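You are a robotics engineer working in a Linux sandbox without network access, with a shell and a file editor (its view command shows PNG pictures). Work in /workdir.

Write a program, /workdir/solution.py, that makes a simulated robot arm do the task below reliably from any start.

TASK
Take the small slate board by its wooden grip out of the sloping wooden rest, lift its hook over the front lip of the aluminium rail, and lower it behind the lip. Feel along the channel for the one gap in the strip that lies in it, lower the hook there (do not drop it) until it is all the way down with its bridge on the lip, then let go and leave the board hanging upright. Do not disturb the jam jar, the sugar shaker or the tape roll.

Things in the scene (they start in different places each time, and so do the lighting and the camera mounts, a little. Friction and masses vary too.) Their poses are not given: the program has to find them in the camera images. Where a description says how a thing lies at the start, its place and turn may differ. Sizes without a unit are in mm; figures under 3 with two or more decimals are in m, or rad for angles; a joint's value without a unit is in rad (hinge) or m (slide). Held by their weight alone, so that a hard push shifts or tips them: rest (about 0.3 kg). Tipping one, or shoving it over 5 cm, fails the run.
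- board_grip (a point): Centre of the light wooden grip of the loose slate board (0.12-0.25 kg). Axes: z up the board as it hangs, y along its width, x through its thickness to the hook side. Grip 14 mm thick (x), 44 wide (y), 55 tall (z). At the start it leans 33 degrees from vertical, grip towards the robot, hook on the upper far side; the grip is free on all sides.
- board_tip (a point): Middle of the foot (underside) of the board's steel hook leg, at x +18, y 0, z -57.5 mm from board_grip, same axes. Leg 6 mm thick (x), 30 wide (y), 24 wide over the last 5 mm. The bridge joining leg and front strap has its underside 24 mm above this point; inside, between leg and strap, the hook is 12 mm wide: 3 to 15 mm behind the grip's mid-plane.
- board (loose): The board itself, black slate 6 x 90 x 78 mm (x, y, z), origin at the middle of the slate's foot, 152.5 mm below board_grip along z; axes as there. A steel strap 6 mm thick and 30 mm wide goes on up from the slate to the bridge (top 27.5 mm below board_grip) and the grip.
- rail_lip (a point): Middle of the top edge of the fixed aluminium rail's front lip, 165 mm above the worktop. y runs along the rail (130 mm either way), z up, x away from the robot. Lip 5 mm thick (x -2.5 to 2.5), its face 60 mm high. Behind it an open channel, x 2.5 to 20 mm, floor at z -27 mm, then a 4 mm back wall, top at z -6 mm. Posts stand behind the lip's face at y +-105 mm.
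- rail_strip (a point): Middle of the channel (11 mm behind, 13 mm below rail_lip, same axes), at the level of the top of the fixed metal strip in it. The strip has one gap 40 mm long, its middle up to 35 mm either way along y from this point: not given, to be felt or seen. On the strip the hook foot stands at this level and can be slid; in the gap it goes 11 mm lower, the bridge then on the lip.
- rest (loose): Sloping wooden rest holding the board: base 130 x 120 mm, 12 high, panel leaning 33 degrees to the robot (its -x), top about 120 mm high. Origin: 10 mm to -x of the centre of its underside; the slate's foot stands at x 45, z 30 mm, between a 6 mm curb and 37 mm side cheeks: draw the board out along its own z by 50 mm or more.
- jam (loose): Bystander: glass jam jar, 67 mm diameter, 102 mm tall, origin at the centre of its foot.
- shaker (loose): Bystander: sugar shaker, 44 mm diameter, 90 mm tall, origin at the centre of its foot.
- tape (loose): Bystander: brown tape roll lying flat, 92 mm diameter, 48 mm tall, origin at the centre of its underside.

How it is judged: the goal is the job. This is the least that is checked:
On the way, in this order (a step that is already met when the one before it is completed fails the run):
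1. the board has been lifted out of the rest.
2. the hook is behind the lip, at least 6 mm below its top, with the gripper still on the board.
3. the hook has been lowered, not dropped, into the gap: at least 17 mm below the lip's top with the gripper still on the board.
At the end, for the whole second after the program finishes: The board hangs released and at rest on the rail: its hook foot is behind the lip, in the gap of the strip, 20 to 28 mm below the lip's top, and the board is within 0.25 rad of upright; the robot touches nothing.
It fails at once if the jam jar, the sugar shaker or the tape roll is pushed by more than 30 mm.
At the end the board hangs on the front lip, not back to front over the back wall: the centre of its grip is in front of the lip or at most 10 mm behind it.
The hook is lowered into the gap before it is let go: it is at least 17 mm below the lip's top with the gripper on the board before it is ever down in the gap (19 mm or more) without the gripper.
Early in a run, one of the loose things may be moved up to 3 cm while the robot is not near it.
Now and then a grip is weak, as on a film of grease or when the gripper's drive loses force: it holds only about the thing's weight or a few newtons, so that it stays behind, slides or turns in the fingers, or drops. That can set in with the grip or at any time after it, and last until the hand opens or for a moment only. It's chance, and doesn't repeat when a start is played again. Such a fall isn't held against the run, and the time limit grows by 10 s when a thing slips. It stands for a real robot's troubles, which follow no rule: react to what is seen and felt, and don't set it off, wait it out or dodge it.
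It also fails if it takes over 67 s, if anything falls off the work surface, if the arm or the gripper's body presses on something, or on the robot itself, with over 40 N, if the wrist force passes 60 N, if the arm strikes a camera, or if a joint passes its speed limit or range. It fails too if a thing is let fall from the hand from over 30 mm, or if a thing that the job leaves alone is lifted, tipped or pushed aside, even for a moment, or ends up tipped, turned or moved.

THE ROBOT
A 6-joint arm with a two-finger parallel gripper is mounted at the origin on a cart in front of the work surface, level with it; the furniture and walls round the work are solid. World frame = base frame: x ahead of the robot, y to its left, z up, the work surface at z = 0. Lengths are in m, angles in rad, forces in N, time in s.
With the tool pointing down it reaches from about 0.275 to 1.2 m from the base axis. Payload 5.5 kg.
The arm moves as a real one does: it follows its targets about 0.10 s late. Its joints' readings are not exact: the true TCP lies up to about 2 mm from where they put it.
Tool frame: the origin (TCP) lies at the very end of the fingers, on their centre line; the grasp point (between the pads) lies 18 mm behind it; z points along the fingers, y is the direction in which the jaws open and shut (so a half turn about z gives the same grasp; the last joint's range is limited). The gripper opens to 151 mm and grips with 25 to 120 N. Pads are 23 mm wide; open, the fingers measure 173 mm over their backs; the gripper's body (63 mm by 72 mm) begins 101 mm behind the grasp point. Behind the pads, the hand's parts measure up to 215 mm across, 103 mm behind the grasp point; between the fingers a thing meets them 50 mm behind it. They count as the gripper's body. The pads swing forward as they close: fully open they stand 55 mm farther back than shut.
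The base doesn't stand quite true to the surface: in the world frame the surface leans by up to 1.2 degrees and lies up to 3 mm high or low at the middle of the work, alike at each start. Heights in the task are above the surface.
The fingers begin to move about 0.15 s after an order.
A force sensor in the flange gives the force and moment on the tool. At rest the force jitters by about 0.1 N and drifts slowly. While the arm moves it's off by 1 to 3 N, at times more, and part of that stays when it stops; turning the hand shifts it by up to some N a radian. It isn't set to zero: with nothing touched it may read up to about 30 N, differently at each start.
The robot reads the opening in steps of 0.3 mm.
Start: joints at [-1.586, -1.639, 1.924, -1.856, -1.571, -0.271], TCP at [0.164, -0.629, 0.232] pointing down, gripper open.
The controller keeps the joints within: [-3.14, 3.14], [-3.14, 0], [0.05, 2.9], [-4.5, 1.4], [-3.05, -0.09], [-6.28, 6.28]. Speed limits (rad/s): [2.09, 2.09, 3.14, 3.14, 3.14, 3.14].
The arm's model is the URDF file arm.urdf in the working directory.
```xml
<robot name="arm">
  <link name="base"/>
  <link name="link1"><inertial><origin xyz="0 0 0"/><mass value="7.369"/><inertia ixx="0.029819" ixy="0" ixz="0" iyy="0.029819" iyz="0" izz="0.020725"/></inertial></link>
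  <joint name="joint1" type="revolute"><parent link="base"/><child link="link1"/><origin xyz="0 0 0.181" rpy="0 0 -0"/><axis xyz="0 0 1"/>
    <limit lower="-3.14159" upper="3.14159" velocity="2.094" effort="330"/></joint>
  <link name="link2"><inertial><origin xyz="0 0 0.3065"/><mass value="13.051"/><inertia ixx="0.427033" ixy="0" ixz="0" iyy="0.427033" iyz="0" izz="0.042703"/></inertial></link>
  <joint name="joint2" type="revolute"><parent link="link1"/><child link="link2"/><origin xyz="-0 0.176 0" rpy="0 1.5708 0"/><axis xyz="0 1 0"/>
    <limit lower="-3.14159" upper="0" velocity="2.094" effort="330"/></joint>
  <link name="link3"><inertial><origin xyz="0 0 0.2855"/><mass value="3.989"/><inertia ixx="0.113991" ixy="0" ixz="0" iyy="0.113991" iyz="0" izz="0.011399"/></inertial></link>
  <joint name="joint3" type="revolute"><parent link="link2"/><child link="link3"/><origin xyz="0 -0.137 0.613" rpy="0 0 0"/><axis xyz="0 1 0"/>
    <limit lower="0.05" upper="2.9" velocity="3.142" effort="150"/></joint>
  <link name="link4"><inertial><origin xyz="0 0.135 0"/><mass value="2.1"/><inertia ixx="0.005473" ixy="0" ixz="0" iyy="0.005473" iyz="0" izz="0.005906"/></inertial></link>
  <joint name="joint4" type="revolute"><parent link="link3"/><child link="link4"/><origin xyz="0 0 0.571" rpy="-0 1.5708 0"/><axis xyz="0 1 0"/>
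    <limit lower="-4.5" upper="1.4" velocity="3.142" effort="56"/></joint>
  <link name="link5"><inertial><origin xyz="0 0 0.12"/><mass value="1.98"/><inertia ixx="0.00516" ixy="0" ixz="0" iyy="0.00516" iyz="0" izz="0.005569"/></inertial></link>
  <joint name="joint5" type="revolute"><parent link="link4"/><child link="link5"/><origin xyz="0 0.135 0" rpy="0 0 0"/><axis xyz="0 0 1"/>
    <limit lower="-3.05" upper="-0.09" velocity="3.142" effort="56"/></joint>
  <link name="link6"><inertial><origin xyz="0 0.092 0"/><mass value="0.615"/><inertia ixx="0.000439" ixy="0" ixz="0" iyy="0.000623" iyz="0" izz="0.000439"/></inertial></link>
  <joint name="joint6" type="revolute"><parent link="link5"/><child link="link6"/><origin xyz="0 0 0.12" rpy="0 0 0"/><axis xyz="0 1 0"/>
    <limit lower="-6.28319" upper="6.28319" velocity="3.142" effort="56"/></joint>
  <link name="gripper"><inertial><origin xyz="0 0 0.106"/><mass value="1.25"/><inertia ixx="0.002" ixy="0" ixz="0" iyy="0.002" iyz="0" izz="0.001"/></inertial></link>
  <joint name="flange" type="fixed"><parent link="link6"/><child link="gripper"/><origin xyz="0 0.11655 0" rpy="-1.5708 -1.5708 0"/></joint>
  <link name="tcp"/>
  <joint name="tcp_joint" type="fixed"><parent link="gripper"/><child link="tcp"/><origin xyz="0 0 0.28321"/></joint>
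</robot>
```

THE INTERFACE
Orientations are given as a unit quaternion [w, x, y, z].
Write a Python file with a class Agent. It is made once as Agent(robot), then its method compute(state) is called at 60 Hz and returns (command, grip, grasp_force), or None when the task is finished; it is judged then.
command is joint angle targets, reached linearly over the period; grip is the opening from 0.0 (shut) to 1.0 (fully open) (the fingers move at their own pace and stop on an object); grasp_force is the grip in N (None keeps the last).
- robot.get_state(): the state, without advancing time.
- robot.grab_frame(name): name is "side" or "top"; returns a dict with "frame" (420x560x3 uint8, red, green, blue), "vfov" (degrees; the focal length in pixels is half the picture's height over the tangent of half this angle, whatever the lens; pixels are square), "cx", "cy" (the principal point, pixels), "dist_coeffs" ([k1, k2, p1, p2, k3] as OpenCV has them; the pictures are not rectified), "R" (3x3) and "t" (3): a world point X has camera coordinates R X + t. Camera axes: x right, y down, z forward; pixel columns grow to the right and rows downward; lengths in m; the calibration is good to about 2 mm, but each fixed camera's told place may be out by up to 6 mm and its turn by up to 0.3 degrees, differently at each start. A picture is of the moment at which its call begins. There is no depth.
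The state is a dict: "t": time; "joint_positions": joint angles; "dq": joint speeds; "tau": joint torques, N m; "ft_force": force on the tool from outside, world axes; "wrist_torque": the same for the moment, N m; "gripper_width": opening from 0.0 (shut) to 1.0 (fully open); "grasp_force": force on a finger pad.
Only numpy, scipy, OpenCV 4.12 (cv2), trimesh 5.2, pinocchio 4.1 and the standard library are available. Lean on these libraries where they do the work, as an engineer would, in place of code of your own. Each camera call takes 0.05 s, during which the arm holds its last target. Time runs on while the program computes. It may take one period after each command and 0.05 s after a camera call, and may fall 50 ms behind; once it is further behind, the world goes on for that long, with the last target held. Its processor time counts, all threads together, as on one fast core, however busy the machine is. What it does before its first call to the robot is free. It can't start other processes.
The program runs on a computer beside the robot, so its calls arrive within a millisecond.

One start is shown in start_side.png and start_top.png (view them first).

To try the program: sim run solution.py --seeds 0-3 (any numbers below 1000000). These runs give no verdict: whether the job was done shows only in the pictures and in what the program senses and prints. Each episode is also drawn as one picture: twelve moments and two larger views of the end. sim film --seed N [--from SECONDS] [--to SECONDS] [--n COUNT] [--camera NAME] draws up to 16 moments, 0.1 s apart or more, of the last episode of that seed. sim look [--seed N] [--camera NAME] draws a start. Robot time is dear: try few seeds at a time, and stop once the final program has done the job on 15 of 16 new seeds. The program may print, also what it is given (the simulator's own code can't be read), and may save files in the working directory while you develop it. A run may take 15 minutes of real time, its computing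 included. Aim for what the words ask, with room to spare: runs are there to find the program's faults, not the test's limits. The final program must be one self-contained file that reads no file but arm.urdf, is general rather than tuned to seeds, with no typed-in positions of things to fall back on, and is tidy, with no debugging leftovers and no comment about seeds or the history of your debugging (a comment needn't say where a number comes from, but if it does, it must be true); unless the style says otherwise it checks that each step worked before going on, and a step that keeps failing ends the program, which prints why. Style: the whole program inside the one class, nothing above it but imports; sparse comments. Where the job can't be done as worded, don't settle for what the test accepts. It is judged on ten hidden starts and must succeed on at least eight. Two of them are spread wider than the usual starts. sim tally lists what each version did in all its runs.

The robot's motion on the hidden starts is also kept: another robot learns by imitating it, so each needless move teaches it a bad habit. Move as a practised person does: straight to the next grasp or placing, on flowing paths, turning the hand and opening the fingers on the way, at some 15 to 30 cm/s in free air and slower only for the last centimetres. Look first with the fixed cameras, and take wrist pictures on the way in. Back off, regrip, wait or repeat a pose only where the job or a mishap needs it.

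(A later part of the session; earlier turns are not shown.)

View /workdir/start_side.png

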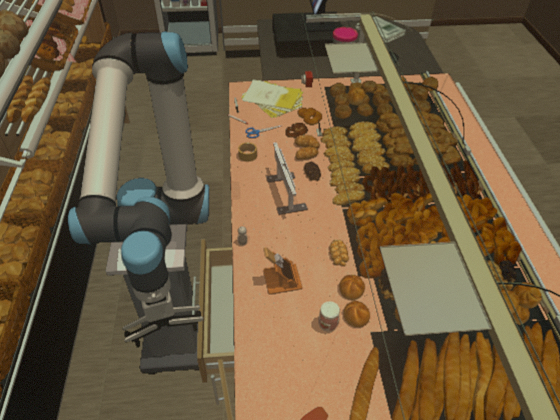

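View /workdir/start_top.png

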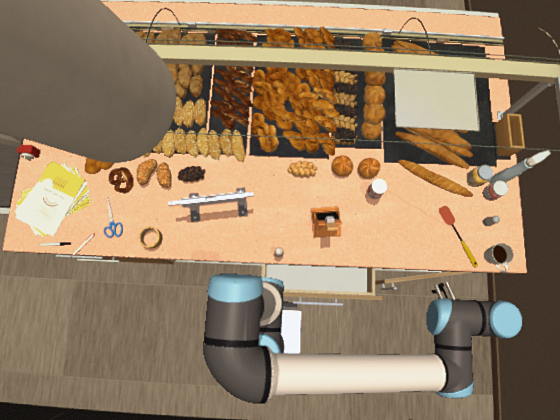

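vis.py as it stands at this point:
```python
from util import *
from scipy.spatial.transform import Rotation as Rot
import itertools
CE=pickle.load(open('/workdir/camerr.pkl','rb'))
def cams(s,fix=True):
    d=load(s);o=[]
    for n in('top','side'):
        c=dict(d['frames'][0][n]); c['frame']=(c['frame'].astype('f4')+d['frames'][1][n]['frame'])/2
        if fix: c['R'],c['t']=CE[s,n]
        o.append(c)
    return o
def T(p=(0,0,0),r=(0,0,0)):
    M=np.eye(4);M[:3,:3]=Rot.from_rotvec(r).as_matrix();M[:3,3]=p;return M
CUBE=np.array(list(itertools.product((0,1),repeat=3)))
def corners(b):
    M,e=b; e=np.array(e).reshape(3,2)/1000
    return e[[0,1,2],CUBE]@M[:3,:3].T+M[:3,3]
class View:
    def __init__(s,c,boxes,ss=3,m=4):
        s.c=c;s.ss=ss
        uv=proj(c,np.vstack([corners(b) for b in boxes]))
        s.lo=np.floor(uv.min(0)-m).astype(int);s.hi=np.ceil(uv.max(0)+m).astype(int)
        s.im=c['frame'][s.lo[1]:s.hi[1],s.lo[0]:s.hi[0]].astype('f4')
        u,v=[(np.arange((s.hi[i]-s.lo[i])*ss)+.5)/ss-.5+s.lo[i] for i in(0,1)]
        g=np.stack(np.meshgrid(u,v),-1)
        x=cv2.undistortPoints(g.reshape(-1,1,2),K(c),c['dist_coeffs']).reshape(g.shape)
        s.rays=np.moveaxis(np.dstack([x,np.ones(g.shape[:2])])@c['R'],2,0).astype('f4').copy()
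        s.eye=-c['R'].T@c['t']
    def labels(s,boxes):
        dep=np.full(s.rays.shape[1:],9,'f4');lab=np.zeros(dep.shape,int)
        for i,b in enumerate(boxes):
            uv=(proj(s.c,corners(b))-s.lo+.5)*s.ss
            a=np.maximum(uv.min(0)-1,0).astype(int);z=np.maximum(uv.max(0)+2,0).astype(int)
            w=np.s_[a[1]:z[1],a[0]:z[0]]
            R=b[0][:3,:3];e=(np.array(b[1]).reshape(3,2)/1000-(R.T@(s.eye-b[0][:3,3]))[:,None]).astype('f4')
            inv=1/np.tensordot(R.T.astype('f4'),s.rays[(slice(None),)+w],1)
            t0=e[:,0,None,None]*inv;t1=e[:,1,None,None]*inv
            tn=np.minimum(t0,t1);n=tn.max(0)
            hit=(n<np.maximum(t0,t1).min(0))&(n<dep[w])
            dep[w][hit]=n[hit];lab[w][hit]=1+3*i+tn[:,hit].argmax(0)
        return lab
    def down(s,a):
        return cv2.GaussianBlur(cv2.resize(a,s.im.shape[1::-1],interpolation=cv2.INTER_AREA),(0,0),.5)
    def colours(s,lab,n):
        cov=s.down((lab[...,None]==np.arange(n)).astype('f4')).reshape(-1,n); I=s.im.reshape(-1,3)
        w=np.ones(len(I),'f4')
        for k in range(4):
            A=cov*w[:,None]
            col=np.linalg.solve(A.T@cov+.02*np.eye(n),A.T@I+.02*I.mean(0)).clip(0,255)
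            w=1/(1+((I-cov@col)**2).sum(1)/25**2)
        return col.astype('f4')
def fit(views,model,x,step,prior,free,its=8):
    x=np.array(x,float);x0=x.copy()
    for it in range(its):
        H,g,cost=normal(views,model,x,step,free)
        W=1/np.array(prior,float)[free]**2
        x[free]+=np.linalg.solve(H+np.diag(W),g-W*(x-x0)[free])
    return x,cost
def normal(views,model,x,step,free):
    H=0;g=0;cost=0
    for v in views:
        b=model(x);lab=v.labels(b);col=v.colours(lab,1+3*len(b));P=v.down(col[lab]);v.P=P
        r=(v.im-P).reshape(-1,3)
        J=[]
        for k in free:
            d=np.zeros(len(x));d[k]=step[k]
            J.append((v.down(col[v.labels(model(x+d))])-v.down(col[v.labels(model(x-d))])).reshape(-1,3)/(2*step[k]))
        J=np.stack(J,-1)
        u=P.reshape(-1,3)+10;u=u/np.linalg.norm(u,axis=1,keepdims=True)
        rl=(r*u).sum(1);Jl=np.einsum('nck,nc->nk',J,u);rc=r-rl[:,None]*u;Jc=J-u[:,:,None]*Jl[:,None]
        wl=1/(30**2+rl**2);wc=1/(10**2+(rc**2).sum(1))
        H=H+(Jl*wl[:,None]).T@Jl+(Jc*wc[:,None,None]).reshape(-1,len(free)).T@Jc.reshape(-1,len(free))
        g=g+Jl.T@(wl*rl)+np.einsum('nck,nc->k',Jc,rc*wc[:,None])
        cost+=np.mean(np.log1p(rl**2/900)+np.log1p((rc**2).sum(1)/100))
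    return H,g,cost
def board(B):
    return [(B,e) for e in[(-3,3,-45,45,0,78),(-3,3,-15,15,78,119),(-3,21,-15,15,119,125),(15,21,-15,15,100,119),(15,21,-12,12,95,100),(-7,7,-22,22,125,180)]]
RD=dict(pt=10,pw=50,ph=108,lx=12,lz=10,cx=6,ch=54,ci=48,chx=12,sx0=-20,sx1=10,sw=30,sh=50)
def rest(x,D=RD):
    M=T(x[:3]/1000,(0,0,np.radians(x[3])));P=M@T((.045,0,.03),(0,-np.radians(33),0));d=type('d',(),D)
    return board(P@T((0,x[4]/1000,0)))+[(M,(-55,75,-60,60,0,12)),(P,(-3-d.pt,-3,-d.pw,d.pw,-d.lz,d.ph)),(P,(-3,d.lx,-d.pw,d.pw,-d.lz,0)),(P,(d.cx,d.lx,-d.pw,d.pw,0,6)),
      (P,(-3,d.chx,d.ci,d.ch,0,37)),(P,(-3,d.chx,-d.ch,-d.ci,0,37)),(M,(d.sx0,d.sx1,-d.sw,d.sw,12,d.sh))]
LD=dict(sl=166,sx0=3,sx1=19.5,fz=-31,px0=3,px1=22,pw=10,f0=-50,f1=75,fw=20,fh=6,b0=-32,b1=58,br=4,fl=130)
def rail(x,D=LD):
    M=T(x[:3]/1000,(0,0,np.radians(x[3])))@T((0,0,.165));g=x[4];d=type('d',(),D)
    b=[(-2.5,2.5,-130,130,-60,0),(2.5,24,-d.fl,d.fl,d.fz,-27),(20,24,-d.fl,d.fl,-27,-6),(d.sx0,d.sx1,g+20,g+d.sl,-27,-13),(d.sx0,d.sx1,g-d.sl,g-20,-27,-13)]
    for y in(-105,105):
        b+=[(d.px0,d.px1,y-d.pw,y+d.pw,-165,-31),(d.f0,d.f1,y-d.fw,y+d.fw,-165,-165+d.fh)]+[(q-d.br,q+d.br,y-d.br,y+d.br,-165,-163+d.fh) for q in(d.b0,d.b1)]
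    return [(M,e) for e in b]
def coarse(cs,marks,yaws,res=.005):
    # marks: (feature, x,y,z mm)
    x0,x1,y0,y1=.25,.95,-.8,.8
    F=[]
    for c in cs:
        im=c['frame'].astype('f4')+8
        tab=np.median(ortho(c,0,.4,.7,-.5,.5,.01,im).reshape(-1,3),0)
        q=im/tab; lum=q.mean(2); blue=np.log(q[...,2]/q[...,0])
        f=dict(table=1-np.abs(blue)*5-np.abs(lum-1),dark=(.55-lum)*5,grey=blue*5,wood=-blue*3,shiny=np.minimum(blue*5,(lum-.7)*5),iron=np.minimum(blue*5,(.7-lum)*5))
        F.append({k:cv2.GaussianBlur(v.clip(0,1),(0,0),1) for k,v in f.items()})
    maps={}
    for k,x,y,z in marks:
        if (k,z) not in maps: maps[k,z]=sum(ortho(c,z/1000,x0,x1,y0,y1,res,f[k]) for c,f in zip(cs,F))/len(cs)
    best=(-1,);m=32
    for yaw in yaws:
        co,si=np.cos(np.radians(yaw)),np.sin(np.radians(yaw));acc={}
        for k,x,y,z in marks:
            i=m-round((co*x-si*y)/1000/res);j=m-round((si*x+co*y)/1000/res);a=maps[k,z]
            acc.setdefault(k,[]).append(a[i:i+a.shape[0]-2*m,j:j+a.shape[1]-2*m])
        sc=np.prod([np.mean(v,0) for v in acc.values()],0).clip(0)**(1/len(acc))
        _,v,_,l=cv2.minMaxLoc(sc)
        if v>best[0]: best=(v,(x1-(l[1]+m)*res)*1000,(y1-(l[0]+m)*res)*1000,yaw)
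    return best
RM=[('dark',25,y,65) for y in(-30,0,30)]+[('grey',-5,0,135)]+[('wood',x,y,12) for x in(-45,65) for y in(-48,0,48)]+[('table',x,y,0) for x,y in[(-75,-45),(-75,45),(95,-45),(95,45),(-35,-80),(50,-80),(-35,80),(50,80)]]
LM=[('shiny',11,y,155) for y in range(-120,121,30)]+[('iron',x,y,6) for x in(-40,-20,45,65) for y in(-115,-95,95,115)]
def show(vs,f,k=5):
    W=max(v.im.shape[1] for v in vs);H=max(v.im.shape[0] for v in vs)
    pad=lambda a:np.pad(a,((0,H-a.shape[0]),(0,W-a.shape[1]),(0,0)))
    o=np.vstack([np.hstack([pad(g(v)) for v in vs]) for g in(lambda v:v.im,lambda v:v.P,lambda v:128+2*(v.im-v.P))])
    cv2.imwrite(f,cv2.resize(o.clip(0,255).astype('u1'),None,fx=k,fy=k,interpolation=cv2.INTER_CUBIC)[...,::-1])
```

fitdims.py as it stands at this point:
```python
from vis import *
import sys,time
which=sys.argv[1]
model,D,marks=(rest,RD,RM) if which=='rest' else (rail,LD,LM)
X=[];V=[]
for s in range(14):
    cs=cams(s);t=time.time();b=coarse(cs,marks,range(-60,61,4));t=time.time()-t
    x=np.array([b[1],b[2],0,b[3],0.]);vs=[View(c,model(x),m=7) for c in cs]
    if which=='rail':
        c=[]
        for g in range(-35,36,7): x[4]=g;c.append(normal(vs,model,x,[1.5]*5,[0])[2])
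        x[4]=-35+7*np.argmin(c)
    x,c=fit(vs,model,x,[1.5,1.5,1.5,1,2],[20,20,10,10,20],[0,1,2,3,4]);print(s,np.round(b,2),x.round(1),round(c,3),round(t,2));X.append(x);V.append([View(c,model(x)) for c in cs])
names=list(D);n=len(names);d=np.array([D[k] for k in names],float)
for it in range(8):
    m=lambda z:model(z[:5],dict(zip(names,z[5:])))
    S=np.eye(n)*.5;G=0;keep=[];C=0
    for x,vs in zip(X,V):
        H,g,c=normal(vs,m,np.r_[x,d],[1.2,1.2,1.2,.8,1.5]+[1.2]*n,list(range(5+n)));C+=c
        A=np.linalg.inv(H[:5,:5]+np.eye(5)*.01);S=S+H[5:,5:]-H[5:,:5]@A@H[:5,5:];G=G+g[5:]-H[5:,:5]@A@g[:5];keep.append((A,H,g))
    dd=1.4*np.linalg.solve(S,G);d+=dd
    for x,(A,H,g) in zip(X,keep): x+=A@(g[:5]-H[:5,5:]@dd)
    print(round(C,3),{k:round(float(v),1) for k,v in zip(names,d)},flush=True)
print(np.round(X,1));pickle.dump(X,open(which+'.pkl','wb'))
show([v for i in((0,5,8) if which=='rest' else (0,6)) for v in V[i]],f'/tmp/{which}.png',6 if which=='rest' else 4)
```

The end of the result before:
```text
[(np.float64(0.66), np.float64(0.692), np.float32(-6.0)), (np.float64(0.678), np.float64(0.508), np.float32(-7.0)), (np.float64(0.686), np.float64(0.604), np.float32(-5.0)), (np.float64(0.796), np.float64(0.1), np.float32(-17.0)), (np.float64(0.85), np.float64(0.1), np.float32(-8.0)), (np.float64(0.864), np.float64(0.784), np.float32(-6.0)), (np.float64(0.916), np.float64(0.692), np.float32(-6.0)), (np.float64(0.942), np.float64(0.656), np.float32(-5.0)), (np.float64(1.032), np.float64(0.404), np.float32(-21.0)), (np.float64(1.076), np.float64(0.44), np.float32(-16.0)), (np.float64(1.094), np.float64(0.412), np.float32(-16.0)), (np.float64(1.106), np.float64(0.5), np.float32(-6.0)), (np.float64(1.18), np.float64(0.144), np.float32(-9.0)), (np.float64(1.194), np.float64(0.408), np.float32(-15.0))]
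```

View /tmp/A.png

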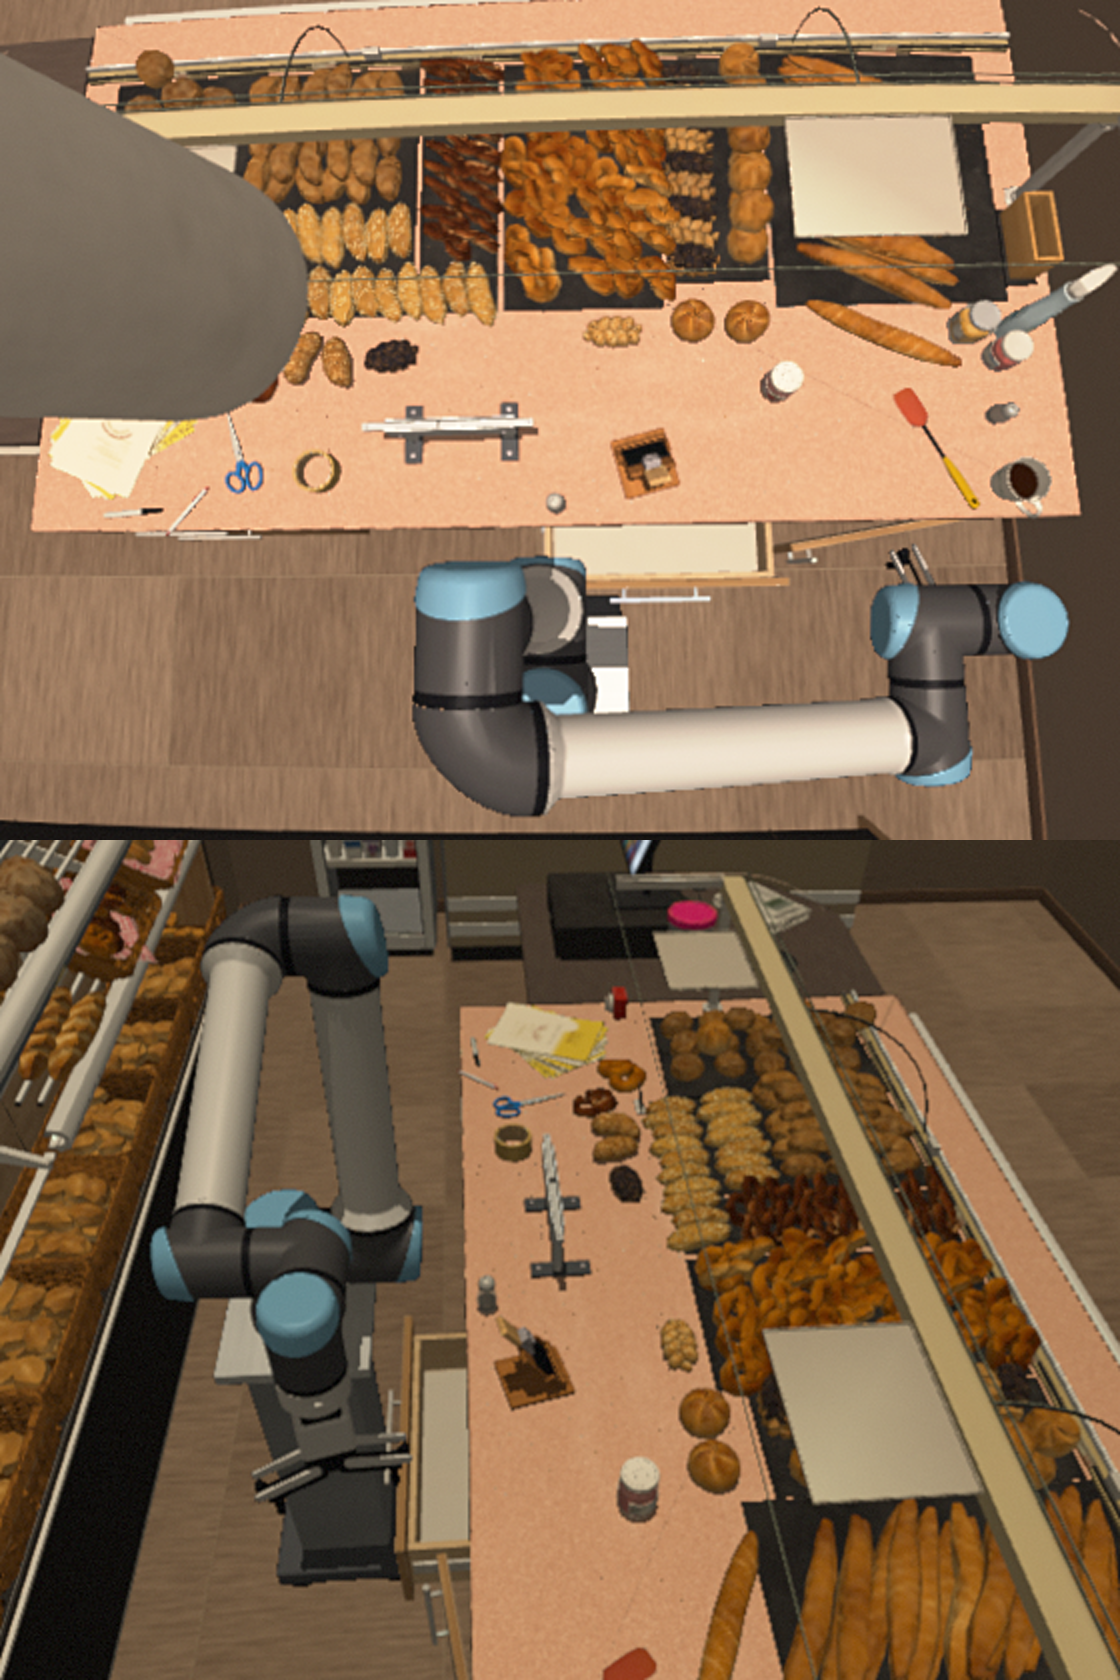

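```bash
cd /workdir; cat > kin.py <<'E'
import pinocchio as pin,numpy as np
from scipy.spatial.transform import Rotation as Rot
m=pin.buildModelFromUrdf('arm.urdf');d=m.createData();F=m.getFrameId('tcp')
q0=np.array([-1.586,-1.639,1.924,-1.856,-1.571,-0.271])
def fk(q): pin.framesForwardKinematics(m,d,q);return d.oMf[F].copy()
def ik(M,q):
    for i in range(30):
        e=pin.log6(fk(q).actInv(M)).vector;J=pin.computeFrameJacobian(m,d,q,F)
        dq=np.linalg.solve(J.T@J+1e-6*np.eye(6),J.T@e);q=q+dq*min(1,.3/abs(dq).max())
        if abs(e).max()<1e-6:break
    return q,abs(e).max()
if __name__=='__main__':
    print(fk(q0));[print(i,d.oMi[i].translation.round(3)) for i in range(1,7)]
    A=np.array([[0,1,0],[1,0,0],[0,0,-1.]])
    for x,y,yaw in[(.463,-.112,-21),(.448,-.206,-30),(.46,-.208,14),(.42,-.1,-35),(.42,-.12,20),(.63,-.245,5),(.56,-.37,-37)]:
      for roll in(0,15,30,40):
        o=[]
        for up in(0,.06):
            Rz=Rot.from_euler('z',yaw,degrees=True).as_matrix();B=Rot.from_euler('ZY',[yaw,-33],degrees=True).as_matrix()
            g=np.array([x,y,0])+Rz@[.045,0,.03]+B[:,2]*(.1525+up);H=Rot.from_euler('ZYX',[yaw,-33,roll],degrees=True).as_matrix()
            q,e=ik(pin.SE3(H@A,g-.018*H[:,2]),np.array([-.9,-1.8,2.4,-2.6,-1.3,0]));w=g+H[:,2]*.382
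            o+=[q.round(2),round(np.hypot(*w[:2]),3),e<1e-5]
        print(x,y,yaw,roll,*o)
E
python kin.py
python - <<'E'
import re
s=open('/workdir/vis.py').read()
s=s.replace("M,e=b; e=","M,e=b[:2]; e=").replace("lab[w][hit]=1+3*i+","lab[w][hit]=1+3*b[2]+").replace("v.colours(lab,1+3*len(b))","v.colours(lab,4+3*max(k[2] for k in b))")
s=s.replace("return [(B,e) for e in[(-3,3,-45,45,0,78)","return [(B,e,k) for k,e in zip((0,1,1,1,1,2),[(-3,3,-45,45,0,78)").replace("(-7,7,-22,22,125,180)]]","(-7,7,-22,22,125,180)])]")
s=s.replace("return board(P@T((0,x[4]/1000,0)))+[(M,","return board(P@T((0,x[4]/1000,0)))+[(a,e,3+(a is M)) for a,e in [(M,").replace("12,d.sh))]","12,d.sh))]]")
s=s.replace("return [(M,e) for e in b]","return [(M,e,k) for e,k in zip(b,(0,0,0,1,1,0,2,0,0,0,2,0,0))]")
s=s.replace("M=T(x[:3]/1000,(0,0,np.radians(x[3])))","M=T(x[:3]/1000,TILT)@T((0,0,0),(0,0,np.radians(x[3])))").replace("CUBE=","TILT=[.013,-.013,0]\nCUBE=")
s=s.replace("s.im=c['frame'][s.lo[1]:s.hi[1],s.lo[0]:s.hi[0]].astype('f4')","s.im=cv2.GaussianBlur(c['frame'][s.lo[1]:s.hi[1],s.lo[0]:s.hi[0]].astype('f4'),(0,0),.8)").replace("INTER_AREA),(0,0),.5)","INTER_AREA),(0,0),.85)")
s=re.sub(r"RD=dict\(.*","RD=dict(pt=12,pw=49,ph=110,lx=11,lz=16,cx=4,ch=56,ci=48,chx=10,sx0=-23,sx1=25,sw=35,sh=44)",s)
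s=re.sub(r"LD=dict\(.*","LD=dict(sl=171,sx0=3.5,sx1=19,fz=-31,px0=3,px1=23,pw=10,f0=-44,f1=85,fw=20,fh=8,b0=-26,b1=70,br=5,fl=130)",s)
s=s.replace("for x in(-40,-20,45,65)","for x in(-36,-15,50,77)")
open('/workdir/vis.py','w').write(s)
E
sed -i 's/^import sys,time/import sys,time;np.set_printoptions(suppress=True,linewidth=150)/' fitdims.py
export OMP_NUM_THREADS=1 OPENBLAS_NUM_THREADS=1; (python fitdims.py rest > /tmp/r1.txt 2>&1 &  python fitdims.py rail > /tmp/r2.txt 2>&1; wait); cat /tmp/r1.txt /tmp/r2.txt
```

```text
  R =
    0.253019    -0.967461 -0.000210188
   -0.967461    -0.253019 -0.000194137
 0.000134638  0.000252469           -1
  p =  0.164376 -0.628842  0.232296

1 [0.    0.    0.181]
2 [ 0.176 -0.003  0.181]
3 [0.04  0.041 0.793]
4 [ 0.031 -0.507  0.632]
5 [ 0.166 -0.509  0.632]
6 [ 0.164 -0.629  0.632]
0.463 -0.112 -21 0 [-0.94 -2.55  2.73 -2.25 -1.27 -2.06] 0.234 True [-1.09 -2.76  2.64 -1.9  -1.2  -2.21] 0.203 True
0.463 -0.112 -21 15 [-1.35 -2.61  2.67 -1.72 -0.95 -2.61] 0.236 True [-1.57 -2.77  2.56 -1.29 -0.95 -2.87] 0.204 True
0.463 -0.112 -21 30 [-1.49 -2.38  2.61 -1.47 -0.88 -2.98] 0.285 True [-1.64 -2.5   2.52 -1.15 -0.93 -3.15] 0.257 True
0.463 -0.112 -21 40 [-1.51 -2.17  2.57 -1.39 -0.87 -3.14] 0.331 True [-1.62 -2.29  2.5  -1.13 -0.93 -3.26] 0.304 True
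0.448 -0.206 -30 0 [-1.11 -2.47  2.72 -2.31 -1.26 -2.08] 0.249 True [-1.24 -2.68  2.64 -1.99 -1.2  -2.2 ] 0.217 True
0.448 -0.206 -30 15 [-1.47 -2.5   2.67 -1.85 -0.95 -2.56] 0.258 True [-1.64 -2.66  2.57 -1.47 -0.94 -2.77] 0.226 True
0.448 -0.206 -30 30 [-1.61 -2.29  2.6  -1.58 -0.86 -2.93] 0.309 True [-1.74 -2.42  2.51 -1.27 -0.91 -3.08] 0.281 True
0.448 -0.206 -30 40 [-1.63 -2.1   2.54 -1.47 -0.85 -3.1 ] 0.355 True [-1.73 -2.22  2.48 -1.21 -0.91 -3.22] 0.329 True
0.46 -0.208 14 0 [-1.4  -2.19  2.54 -1.87 -1.   -3.23] 0.347 True [-1.52 -2.27  2.46 -1.64 -1.01 -3.37] 0.334 True
0.46 -0.208 14 15 [-1.37 -1.94  2.39 -1.68 -1.03 -3.35] 0.441 True [-1.45 -2.01  2.32 -1.5  -1.06 -3.44] 0.43 True
0.46 -0.208 14 30 [-1.32 -1.72  2.24 -1.49 -1.08 -3.45] 0.535 True [-1.38 -1.78  2.18 -1.35 -1.11 -3.51] 0.525 True
0.46 -0.208 14 40 [-1.28 -1.57  2.14 -1.37 -1.11 -3.5 ] 0.593 True [-1.34 -1.64  2.1  -1.24 -1.15 -3.55] 0.583 True
0.42 -0.1 -35 0 [-0.71 -2.61  2.75 -2.28 -1.52 -1.66] 0.222 True [-0.75 -2.76  2.66 -2.05 -1.5  -1.68] 0.201 True
0.42 -0.1 -35 15 [-1.82 -3.13  2.6  -0.97 -0.94 -2.88] 0.173 False [-1.54 -3.13  2.62 -1.27 -0.84 -2.47] 0.143 False
0.42 -0.1 -35 30 [-1.99 -2.87  2.61 -0.8  -0.98 -3.27] 0.186 True [-2.46 -2.97  2.46 -0.27 -1.23 -3.75] 0.154 False
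0.42 -0.1 -35 40 [-1.91 -2.61  2.63 -0.93 -0.96 -3.31] 0.222 True [-2.21 -2.73  2.53 -0.57 -1.16 -3.56] 0.192 True
0.42 -0.12 20 0 [-1.5  -2.44  2.58 -1.53 -1.02 -3.47] 0.278 True [-1.65 -2.48  2.48 -1.3  -1.05 -3.64] 0.267 True
0.42 -0.12 20 15 [-1.39 -2.12  2.46 -1.51 -1.08 -3.49] 0.373 True [-1.49 -2.17  2.38 -1.33 -1.12 -3.6 ] 0.365 True
0.42 -0.12 20 30 [-1.31 -1.85  2.33 -1.41 -1.13 -3.54] 0.467 True [-1.38 -1.91  2.27 -1.26 -1.18 -3.6 ] 0.459 True
0.42 -0.12 20 40 [-1.26 -1.69  2.25 -1.33 -1.17 -3.56] 0.526 True [-1.32 -1.76  2.19 -1.19 -1.21 -3.61] 0.517 True
0.63 -0.245 5 0 [-0.99 -1.81  2.43 -2.5  -1.07 -2.57] 0.468 True [-1.06 -1.93  2.4  -2.3  -1.05 -2.64] 0.443 True
0.63 -0.245 5 15 [-1.07 -1.7   2.29 -2.13 -0.94 -2.81] 0.541 True [-1.13 -1.81  2.26 -1.95 -0.95 -2.88] 0.52 True
0.63 -0.245 5 30 [-1.1  -1.55  2.14 -1.78 -0.89 -3.04] 0.625 True [-1.15 -1.63  2.11 -1.63 -0.91 -3.11] 0.605 True
0.63 -0.245 5 40 [-1.1  -1.43  2.02 -1.56 -0.89 -3.19] 0.681 True [-1.14 -1.51  2.   -1.43 -0.92 -3.24] 0.662 True
0.56 -0.37 -37 0 [-0.97 -1.83  2.51 -2.8  -1.4  -1.84] 0.426 True [-1.   -1.99  2.49 -2.62 -1.38 -1.87] 0.393 True
0.56 -0.37 -37 15 [-1.19 -1.85  2.5  -2.6  -1.05 -2.09] 0.435 True [-1.24 -2.01  2.48 -2.39 -1.04 -2.14] 0.402 True
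0.56 -0.37 -37 30 [-1.34 -1.78  2.44 -2.3  -0.81 -2.4 ] 0.476 True [-1.39 -1.93  2.42 -2.08 -0.81 -2.47] 0.445 True
0.56 -0.37 -37 40 [-1.4  -1.69  2.38 -2.05 -0.72 -2.63] 0.515 True [-1.45 -1.83  2.36 -1.84 -0.73 -2.7 ] 0.485 True
0 [   0.92  580.   -195.     12.  ] [ 578.9 -192.4    0.2   11.    -0.1] 0.544 0.36
1 [   0.94  535.   -285.     12.  ] [ 533.2 -283.4   -1.1   12.4   -0.4] 0.674 0.31
2 [   0.92  550.   -260.      4.  ] [ 548.4 -259.4   -0.3    4.4    1.4] 0.925 0.36
3 [   0.95  460.   -210.     16.  ] [ 460.6 -207.    -1.6   14.    -0.1] 0.453 0.38
4 [   0.91  610.   -205.    -12.  ] [ 611.1 -205.1    0.4  -12.5    0.2] 0.587 0.21
5 [   0.92  605.   -215.    -24.  ] [ 601.6 -217.7    0.4  -22.2   -0.5] 0.575 0.16
6 [   0.91  560.   -265.     20.  ] [ 561.4 -264.     0.1   18.    -0.7] 0.596 0.22
7 [   0.94  465.   -115.    -20.  ] [ 463.2 -111.7   -0.5  -21.     0.1] 0.83 0.38
8 [   0.94  540.   -195.     20.  ] [ 537.1 -189.3    0.7   19.9   -0.5] 0.483 0.14
9 [   0.91  630.   -245.      8.  ] [ 627.8 -244.3    2.3    5.    -0.4] 1.318 0.19
10 [   0.85  560.   -370.    -32.  ] [ 559.9 -369.6   -1.3  -37.    -0.7] 0.853 0.19
11 [   0.89  450.   -205.    -24.  ] [ 447.9 -205.8   -2.7  -30.1    1.2] 0.912 0.28
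12 [   0.92  475.   -275.     -4.  ] [ 472.9 -273.6   -1.2  -10.     0.4] 0.507 0.44
13 [   0.92  630.   -225.     16.  ] [ 625.6 -222.8    1.8   12.9   -0. ] 0.994 0.14
10.409 {'pt': 14.1, 'pw': 48.7, 'ph': 107.8, 'lx': 11.6, 'lz': 15.9, 'cx': 4.4, 'ch': 56.1, 'ci': 47.3, 'chx': 8.6, 'sx0': -22.8, 'sx1': 26.0, 'sw': 34.7, 'sh': 43.9}
10.315 {'pt': 15.2, 'pw': 48.7, 'ph': 106.7, 'lx': 12.0, 'lz': 15.7, 'cx': 4.6, 'ch': 56.2, 'ci': 47.3, 'chx': 8.3, 'sx0': -22.6, 'sx1': 26.7, 'sw': 34.7, 'sh': 44.4}
10.294 {'pt': 16.2, 'pw': 48.8, 'ph': 105.7, 'lx': 12.1, 'lz': 15.8, 'cx': 4.6, 'ch': 56.2, 'ci': 47.3, 'chx': 8.1, 'sx0': -22.3, 'sx1': 27.0, 'sw': 34.5, 'sh': 44.3}
10.28 {'pt': 17.0, 'pw': 48.9, 'ph': 104.8, 'lx': 12.1, 'lz': 16.0, 'cx': 4.6, 'ch': 56.3, 'ci': 47.3, 'chx': 8.0, 'sx0': -22.1, 'sx1': 27.0, 'sw': 34.3, 'sh': 45.1}
10.268 {'pt': 17.9, 'pw': 49.0, 'ph': 104.0, 'lx': 12.2, 'lz': 16.0, 'cx': 4.6, 'ch': 56.3, 'ci': 47.4, 'chx': 8.0, 'sx0': -21.8, 'sx1': 27.0, 'sw': 33.9, 'sh': 45.1}
10.262 {'pt': 18.5, 'pw': 49.1, 'ph': 103.4, 'lx': 12.2, 'lz': 16.1, 'cx': 4.6, 'ch': 56.3, 'ci': 47.5, 'chx': 8.1, 'sx0': -21.4, 'sx1': 27.0, 'sw': 33.7, 'sh': 45.7}
10.255 {'pt': 19.0, 'pw': 49.1, 'ph': 102.8, 'lx': 12.2, 'lz': 16.2, 'cx': 4.6, 'ch': 56.3, 'ci': 47.5, 'chx': 8.1, 'sx0': -21.1, 'sx1': 27.0, 'sw': 33.5, 'sh': 46.0}
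10.25 {'pt': 19.6, 'pw': 49.2, 'ph': 101.9, 'lx': 12.2, 'lz': 16.4, 'cx': 4.6, 'ch': 56.3, 'ci': 47.4, 'chx': 8.1, 'sx0': -20.6, 'sx1': 27.0, 'sw': 33.0, 'sh': 46.1}
[[ 578.7 -192.3    0.6   10.9   -0.3]
 [ 533.1 -283.6   -0.9   12.3   -0.4]
 [ 548.4 -259.2   -0.1    4.5    1.2]
 [ 460.4 -207.1   -1.2   13.9   -0.2]
 [ 611.  -205.     0.8  -12.5    0.2]
 [ 601.4 -217.6    0.5  -22.1   -0.7]
 [ 561.4 -264.2    0.4   18.1   -0.6]
 [ 463.  -111.6   -0.4  -21.     0.1]
 [ 537.  -189.3    0.7   20.    -0.5]
 [ 627.6 -244.2    2.5    4.8   -0.8]
 [ 559.7 -369.5   -1.   -36.9   -0.6]
 [ 447.8 -205.7   -2.6  -30.     1.1]
 [ 472.8 -273.5   -1.1   -9.9    0.2]
 [ 625.6 -222.8    1.6   12.7   -0.2]]
0 [  0.69 520.   230.   -16.  ] [519.1 230.7   6.2 -17.1 -31.6] 0.677 0.35
1 [  0.73 530.   125.     0.  ] [528.3 123.5   2.9   1.2  20.5] 0.913 0.87
2 [  0.58 510.   280.   -12.  ] [509.  276.2  14.1 -12.   12.7] 1.287 0.18
3 [  0.8 525.  190.    0. ] [524.5 189.8   3.8   0.4   6.5] 0.706 0.41
4 [  0.75 520.   220.     0.  ] [518.5 220.7   4.7  -0.9  21.7] 1.018 0.43
5 [  0.77 460.   295.    -8.  ] [462.  293.1   7.2  -9.2  34.1] 1.035 0.24
6 [  0.73 515.   230.    12.  ] [513.7 228.    3.7  12.   33.9] 0.993 0.14
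7 [  0.79 525.   260.    -8.  ] [523.3 258.7   4.1  -7.7  -3.4] 0.935 0.2
8 [  0.73 455.   205.    -8.  ] [453.1 202.7   4.2  -8.3 -20.9] 0.842 0.11
9 [  0.73 570.    95.   -16.  ] [571.2  89.6   8.  -15.   24.2] 0.922 0.46
10 [  0.44 480.   190.    -4.  ] [479.7 186.1  10.9  -5.6  17.8] 0.549 1.28
11 [  0.69 490.   275.     0.  ] [492.9 275.3   8.3   0.4 -14.3] 1.008 0.12
12 [  0.8 475.  315.    0. ] [473.9 312.8   3.9   1.4 -15.3] 1.087 0.18
13 [  0.72 480.   280.    12.  ] [480.5 277.    5.3  10.7  -4. ] 0.836 0.16
12.723 {'sl': 170.8, 'sx0': 3.4, 'sx1': 19.4, 'fz': -30.9, 'px0': 2.9, 'px1': 22.2, 'pw': 9.7, 'f0': -44.2, 'f1': 84.3, 'fw': 19.8, 'fh': 7.8, 'b0': -26.8, 'b1': 69.2, 'br': 4.5, 'fl': 129.8}
12.56 {'sl': 170.9, 'sx0': 3.3, 'sx1': 19.5, 'fz': -30.8, 'px0': 3.0, 'px1': 21.7, 'pw': 9.8, 'f0': -44.2, 'f1': 84.2, 'fw': 19.7, 'fh': 7.8, 'b0': -27.1, 'b1': 68.9, 'br': 4.4, 'fl': 129.6}
12.529 {'sl': 170.9, 'sx0': 3.2, 'sx1': 19.5, 'fz': -30.6, 'px0': 2.9, 'px1': 21.7, 'pw': 9.5, 'f0': -44.2, 'f1': 84.2, 'fw': 19.6, 'fh': 7.9, 'b0': -27.3, 'b1': 68.9, 'br': 4.4, 'fl': 129.5}
12.517 {'sl': 170.9, 'sx0': 3.1, 'sx1': 19.5, 'fz': -31.0, 'px0': 2.9, 'px1': 21.7, 'pw': 9.3, 'f0': -44.2, 'f1': 84.2, 'fw': 19.5, 'fh': 8.0, 'b0': -27.3, 'b1': 68.8, 'br': 4.3, 'fl': 129.4}
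12.509 {'sl': 170.9, 'sx0': 3.1, 'sx1': 19.6, 'fz': -30.7, 'px0': 2.8, 'px1': 21.7, 'pw': 9.1, 'f0': -44.2, 'f1': 84.1, 'fw': 19.5, 'fh': 8.0, 'b0': -27.3, 'b1': 68.8, 'br': 4.3, 'fl': 129.3}
12.505 {'sl': 170.9, 'sx0': 3.1, 'sx1': 19.6, 'fz': -30.4, 'px0': 2.8, 'px1': 21.7, 'pw': 8.9, 'f0': -44.2, 'f1': 84.1, 'fw': 19.4, 'fh': 8.0, 'b0': -27.3, 'b1': 68.8, 'br': 4.3, 'fl': 129.3}
12.504 {'sl': 170.9, 'sx0': 3.1, 'sx1': 19.6, 'fz': -30.7, 'px0': 2.7, 'px1': 21.7, 'pw': 8.7, 'f0': -44.2, 'f1': 84.1, 'fw': 19.4, 'fh': 8.0, 'b0': -27.3, 'b1': 68.8, 'br': 4.3, 'fl': 129.3}
12.501 {'sl': 170.9, 'sx0': 3.1, 'sx1': 19.6, 'fz': -30.7, 'px0': 2.6, 'px1': 21.8, 'pw': 8.5, 'f0': -44.2, 'f1': 84.1, 'fw': 19.4, 'fh': 8.0, 'b0': -27.3, 'b1': 68.8, 'br': 4.3, 'fl': 129.3}
[[519.2 231.1   6.1 -17.1 -31.9]
 [528.4 123.6   2.9   1.2  20.2]
 [508.9 276.2  14.4 -12.   12.7]
 [524.4 189.9   4.5   0.4   6.1]
 [518.2 220.7   5.9  -0.9  21.3]
 [462.  293.3   7.5  -9.1  33.9]
 [513.6 228.1   3.9  12.   33.5]
 [523.2 258.9   4.4  -7.7  -3.6]
 [453.2 202.9   4.2  -8.3 -20.9]
 [571.2  89.8   8.1 -15.   24. ]
 [479.4 185.8  13.   -5.6  17.5]
 [493.  275.6   8.5   0.4 -14.6]
 [473.8 312.9   4.4   1.4 -15.7]
 [480.4 277.1   5.6  10.7  -4.3]]
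```

```bash
cd /workdir; sed -i 's/for roll in(0,15,30,40)/for roll in(-35,-25,-15,0,25,35)/; s/for up in(0,.06)/for up in(.06,)/; s/,e<1e-5\]/,e<1e-5,d.oMi[3].translation.round(2)]/; s/\[-.9,-1.8,2.4,-2.6,-1.3,0\]/[-.7,-1.9,2.4,-2.6,-1.3,-2]/' kin.py; python kin.py | tail -42
python - <<'E'
from vis import *
c=cams(3)[1]
for uv in[(20,840),(165,1220),(110,1400),(20,1660),(210,960),(55,1140),(120,860),(190,870),(50,1640),(150,1400),(300,1580),(255,1375)]:
    p=np.array([uv[0]/2,(uv[1]-840)/2,1]);r=c['R'].T@np.linalg.solve(K(c),p);C=-c['R'].T@c['t']
    print(uv,[(C+r*(z-C[2])/r[2])[:2].round(2) for z in(-.9,-.5,0,.4,.7)])
E
```

```text
0.463 -0.112 -21 -35 [ 0.02 -2.07  2.59 -2.37 -2.34 -1.12] 0.363 True [-0.29  0.03  0.72]
0.463 -0.112 -21 -25 [-0.16 -2.24  2.63 -2.45 -2.11 -1.37] 0.308 True [-0.37  0.1   0.66]
0.463 -0.112 -21 -15 [-0.44 -2.44  2.66 -2.39 -1.79 -1.63] 0.257 True [-0.41  0.23  0.58]
0.463 -0.112 -21 0 [-1.09 -2.76  2.64 -1.9  -1.2  -2.21] 0.203 True [-0.23  0.52  0.41]
0.463 -0.112 -21 25 [-1.64 -2.6   2.53 -1.18 -0.93 -3.08] 0.235 True [0.07 0.52 0.5 ]
0.463 -0.112 -21 35 [-1.64 -2.4   2.51 -1.14 -0.93 -3.21] 0.28 True [0.07 0.45 0.6 ]
0.448 -0.206 -30 -35 [-0.21 -2.05  2.59 -2.46 -2.32 -1.21] 0.364 True [-0.27  0.1   0.73]
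0.448 -0.206 -30 -25 [-0.39 -2.22  2.63 -2.51 -2.08 -1.44] 0.311 True [-0.33  0.18  0.67]
0.448 -0.206 -30 -15 [-0.67 -2.41  2.66 -2.43 -1.75 -1.69] 0.263 True [-0.33  0.31  0.59]
0.448 -0.206 -30 0 [-1.24 -2.68  2.64 -1.99 -1.2  -2.2 ] 0.217 True [-0.14  0.53  0.45]
0.448 -0.206 -30 25 [-1.72 -2.51  2.53 -1.32 -0.91 -3.  ] 0.259 True [0.11 0.48 0.54]
0.448 -0.206 -30 35 [-1.74 -2.32  2.5  -1.24 -0.9  -3.15] 0.304 True [0.11 0.4  0.63]
0.46 -0.208 14 -35 [-1.59 -2.99  2.76 -1.91 -0.95 -3.03] 0.181 True [0.05 0.61 0.27]
0.46 -0.208 14 -25 [-1.61 -2.78  2.67 -1.8  -0.94 -3.18] 0.204 True [0.06 0.57 0.4 ]
0.46 -0.208 14 -15 [-1.58 -2.56  2.59 -1.75 -0.96 -3.27] 0.248 True [0.04 0.51 0.52]
0.46 -0.208 14 0 [-1.52 -2.27  2.46 -1.64 -1.01 -3.37] 0.334 True [0.02 0.4  0.65]
0.46 -0.208 14 25 [-1.41 -1.86  2.23 -1.4  -1.09 -3.49] 0.494 True [0.01 0.18 0.77]
0.46 -0.208 14 35 [-1.36 -1.71  2.14 -1.3  -1.13 -3.53] 0.554 True [0.02 0.09 0.79]
0.42 -0.1 -35 -35 [ 0.12 -2.    2.47 -1.96 -2.38 -0.62] 0.411 True [-0.26  0.01  0.74]
0.42 -0.1 -35 -25 [ 0.02 -2.16  2.55 -2.15 -2.26 -0.87] 0.351 True [-0.34  0.03  0.69]
0.42 -0.1 -35 -15 [-0.15 -2.35  2.61 -2.25 -2.05 -1.14] 0.289 True [-0.42  0.1   0.62]
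0.42 -0.1 -35 0 [-0.75 -2.76  2.66 -2.05 -1.5  -1.68] 0.201 True [-0.39  0.41  0.41]
0.42 -0.1 -35 25 [-2.17 -2.97  2.45 -0.34 -0.95 -3.57] 0.142 False [0.23 0.55 0.32]
0.42 -0.1 -35 35 [-2.72 -3.    2.47 -0.22 -1.48 -3.91] 0.171 False [0.48 0.35 0.33]
0.42 -0.12 20 -35 [-1.27 -3.4   2.9  -1.95 -1.01 -2.65] 0.118 False [-0.23  0.57  0.16]
0.42 -0.12 20 -25 [-1.48 -3.2   2.78 -1.75 -0.79 -2.94] 0.134 False [0.08 0.6  0.09]
0.42 -0.12 20 -15 [-2.11 -2.92  2.49 -0.85 -1.01 -4.04] 0.178 True [0.34 0.49 0.31]
0.42 -0.12 20 0 [-1.65 -2.48  2.48 -1.3  -1.05 -3.64] 0.267 True [0.08 0.48 0.56]
0.42 -0.12 20 25 [-1.42 -1.99  2.3  -1.29 -1.16 -3.6 ] 0.428 True [0.   0.25 0.74]
0.42 -0.12 20 35 [-1.35 -1.83  2.23 -1.23 -1.2  -3.61] 0.489 True [0.   0.16 0.77]
0.63 -0.245 5 -35 [-0.61 -1.86  2.6  -3.11 -1.72 -2.15] 0.374 True [-0.12  0.13  0.77]
0.63 -0.245 5 -25 [-0.78 -1.95  2.57 -2.89 -1.47 -2.27] 0.373 True [-0.14  0.19  0.75]
0.63 -0.245 5 -15 [-0.91 -1.98  2.51 -2.65 -1.26 -2.41] 0.39 True [-0.12  0.22  0.74]
0.63 -0.245 5 0 [-1.06 -1.93  2.4  -2.3  -1.05 -2.64] 0.443 True [-0.07  0.21  0.75]
0.63 -0.245 5 25 [-1.14 -1.69  2.16 -1.74 -0.92 -3.03] 0.577 True [0.   0.09 0.79]
0.63 -0.245 5 35 [-1.15 -1.57  2.05 -1.53 -0.91 -3.17] 0.634 True [0.04 0.02 0.79]
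0.56 -0.37 -37 -35 [-0.45 -1.69  2.4  -2.72 -2.28 -1.36] 0.502 True [-0.05  0.07  0.79]
0.56 -0.37 -37 -25 [-0.58 -1.79  2.44 -2.76 -2.04 -1.51] 0.458 True [-0.09  0.11  0.78]
0.56 -0.37 -37 -15 [-0.73 -1.89  2.47 -2.74 -1.79 -1.64] 0.422 True [-0.12  0.16  0.76]
0.56 -0.37 -37 0 [-1.   -1.99  2.49 -2.62 -1.38 -1.87] 0.393 True [-0.1   0.23  0.74]
0.56 -0.37 -37 25 [-1.35 -1.96  2.45 -2.19 -0.87 -2.36] 0.428 True [-0.01  0.24  0.75]
0.56 -0.37 -37 35 [-1.42 -1.88  2.39 -1.96 -0.76 -2.59] 0.464 True [0.01 0.19 0.76]
(20, 840) [array([-2.18,  4.61]), array([-1.76,  3.61]), array([-1.23,  2.37]), array([-0.81,  1.38]), array([-0.49,  0.64])]
(165, 1220) [array([-0.74,  1.3 ]), array([-0.55,  0.85]), array([-0.32,  0.29]), array([-0.14, -0.16]), array([-0.  , -0.49])]
(110, 1400) [array([-0.74,  0.5 ]), array([-0.56,  0.18]), array([-0.33, -0.21]), array([-0.14, -0.53]), array([-0.  , -0.76])]
(20, 1660) [array([-0.78, -0.29]), array([-0.59, -0.47]), array([-0.35, -0.71]), array([-0.16, -0.89]), array([-0.01, -1.03])]
(210, 960) [array([-0.88,  3.17]), array([-0.67,  2.42]), array([-0.41,  1.47]), array([-0.21,  0.71]), array([-0.05,  0.15])]
(55, 1140) [array([-1.24,  1.78]), array([-0.97,  1.25]), array([-0.64,  0.59]), array([-0.37,  0.07]), array([-0.17, -0.33])]
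(120, 860) [array([-1.56,  4.33]), array([-1.24,  3.38]), array([-0.84,  2.2 ]), array([-0.52,  1.25]), array([-0.28,  0.54])]
(190, 870) [array([-1.15,  4.19]), array([-0.9 ,  3.27]), array([-0.59,  2.11]), array([-0.33,  1.19]), array([-0.14,  0.49])]
(50, 1640) [array([-0.72, -0.24]), array([-0.54, -0.43]), array([-0.31, -0.68]), array([-0.13, -0.87]), array([ 0.  , -1.02])]
(150, 1400) [array([-0.63,  0.49]), array([-0.46,  0.18]), array([-0.25, -0.22]), array([-0.09, -0.53]), array([ 0.04, -0.77])]
(300, 1580) [array([-0.12, -0.12]), array([-0.04, -0.33]), array([ 0.06, -0.6 ]), array([ 0.15, -0.82]), array([ 0.21, -0.98])]
(255, 1375) [array([-0.33,  0.57]), array([-0.21,  0.24]), array([-0.07, -0.17]), array([ 0.05, -0.49]), array([ 0.14, -0.74])]
```

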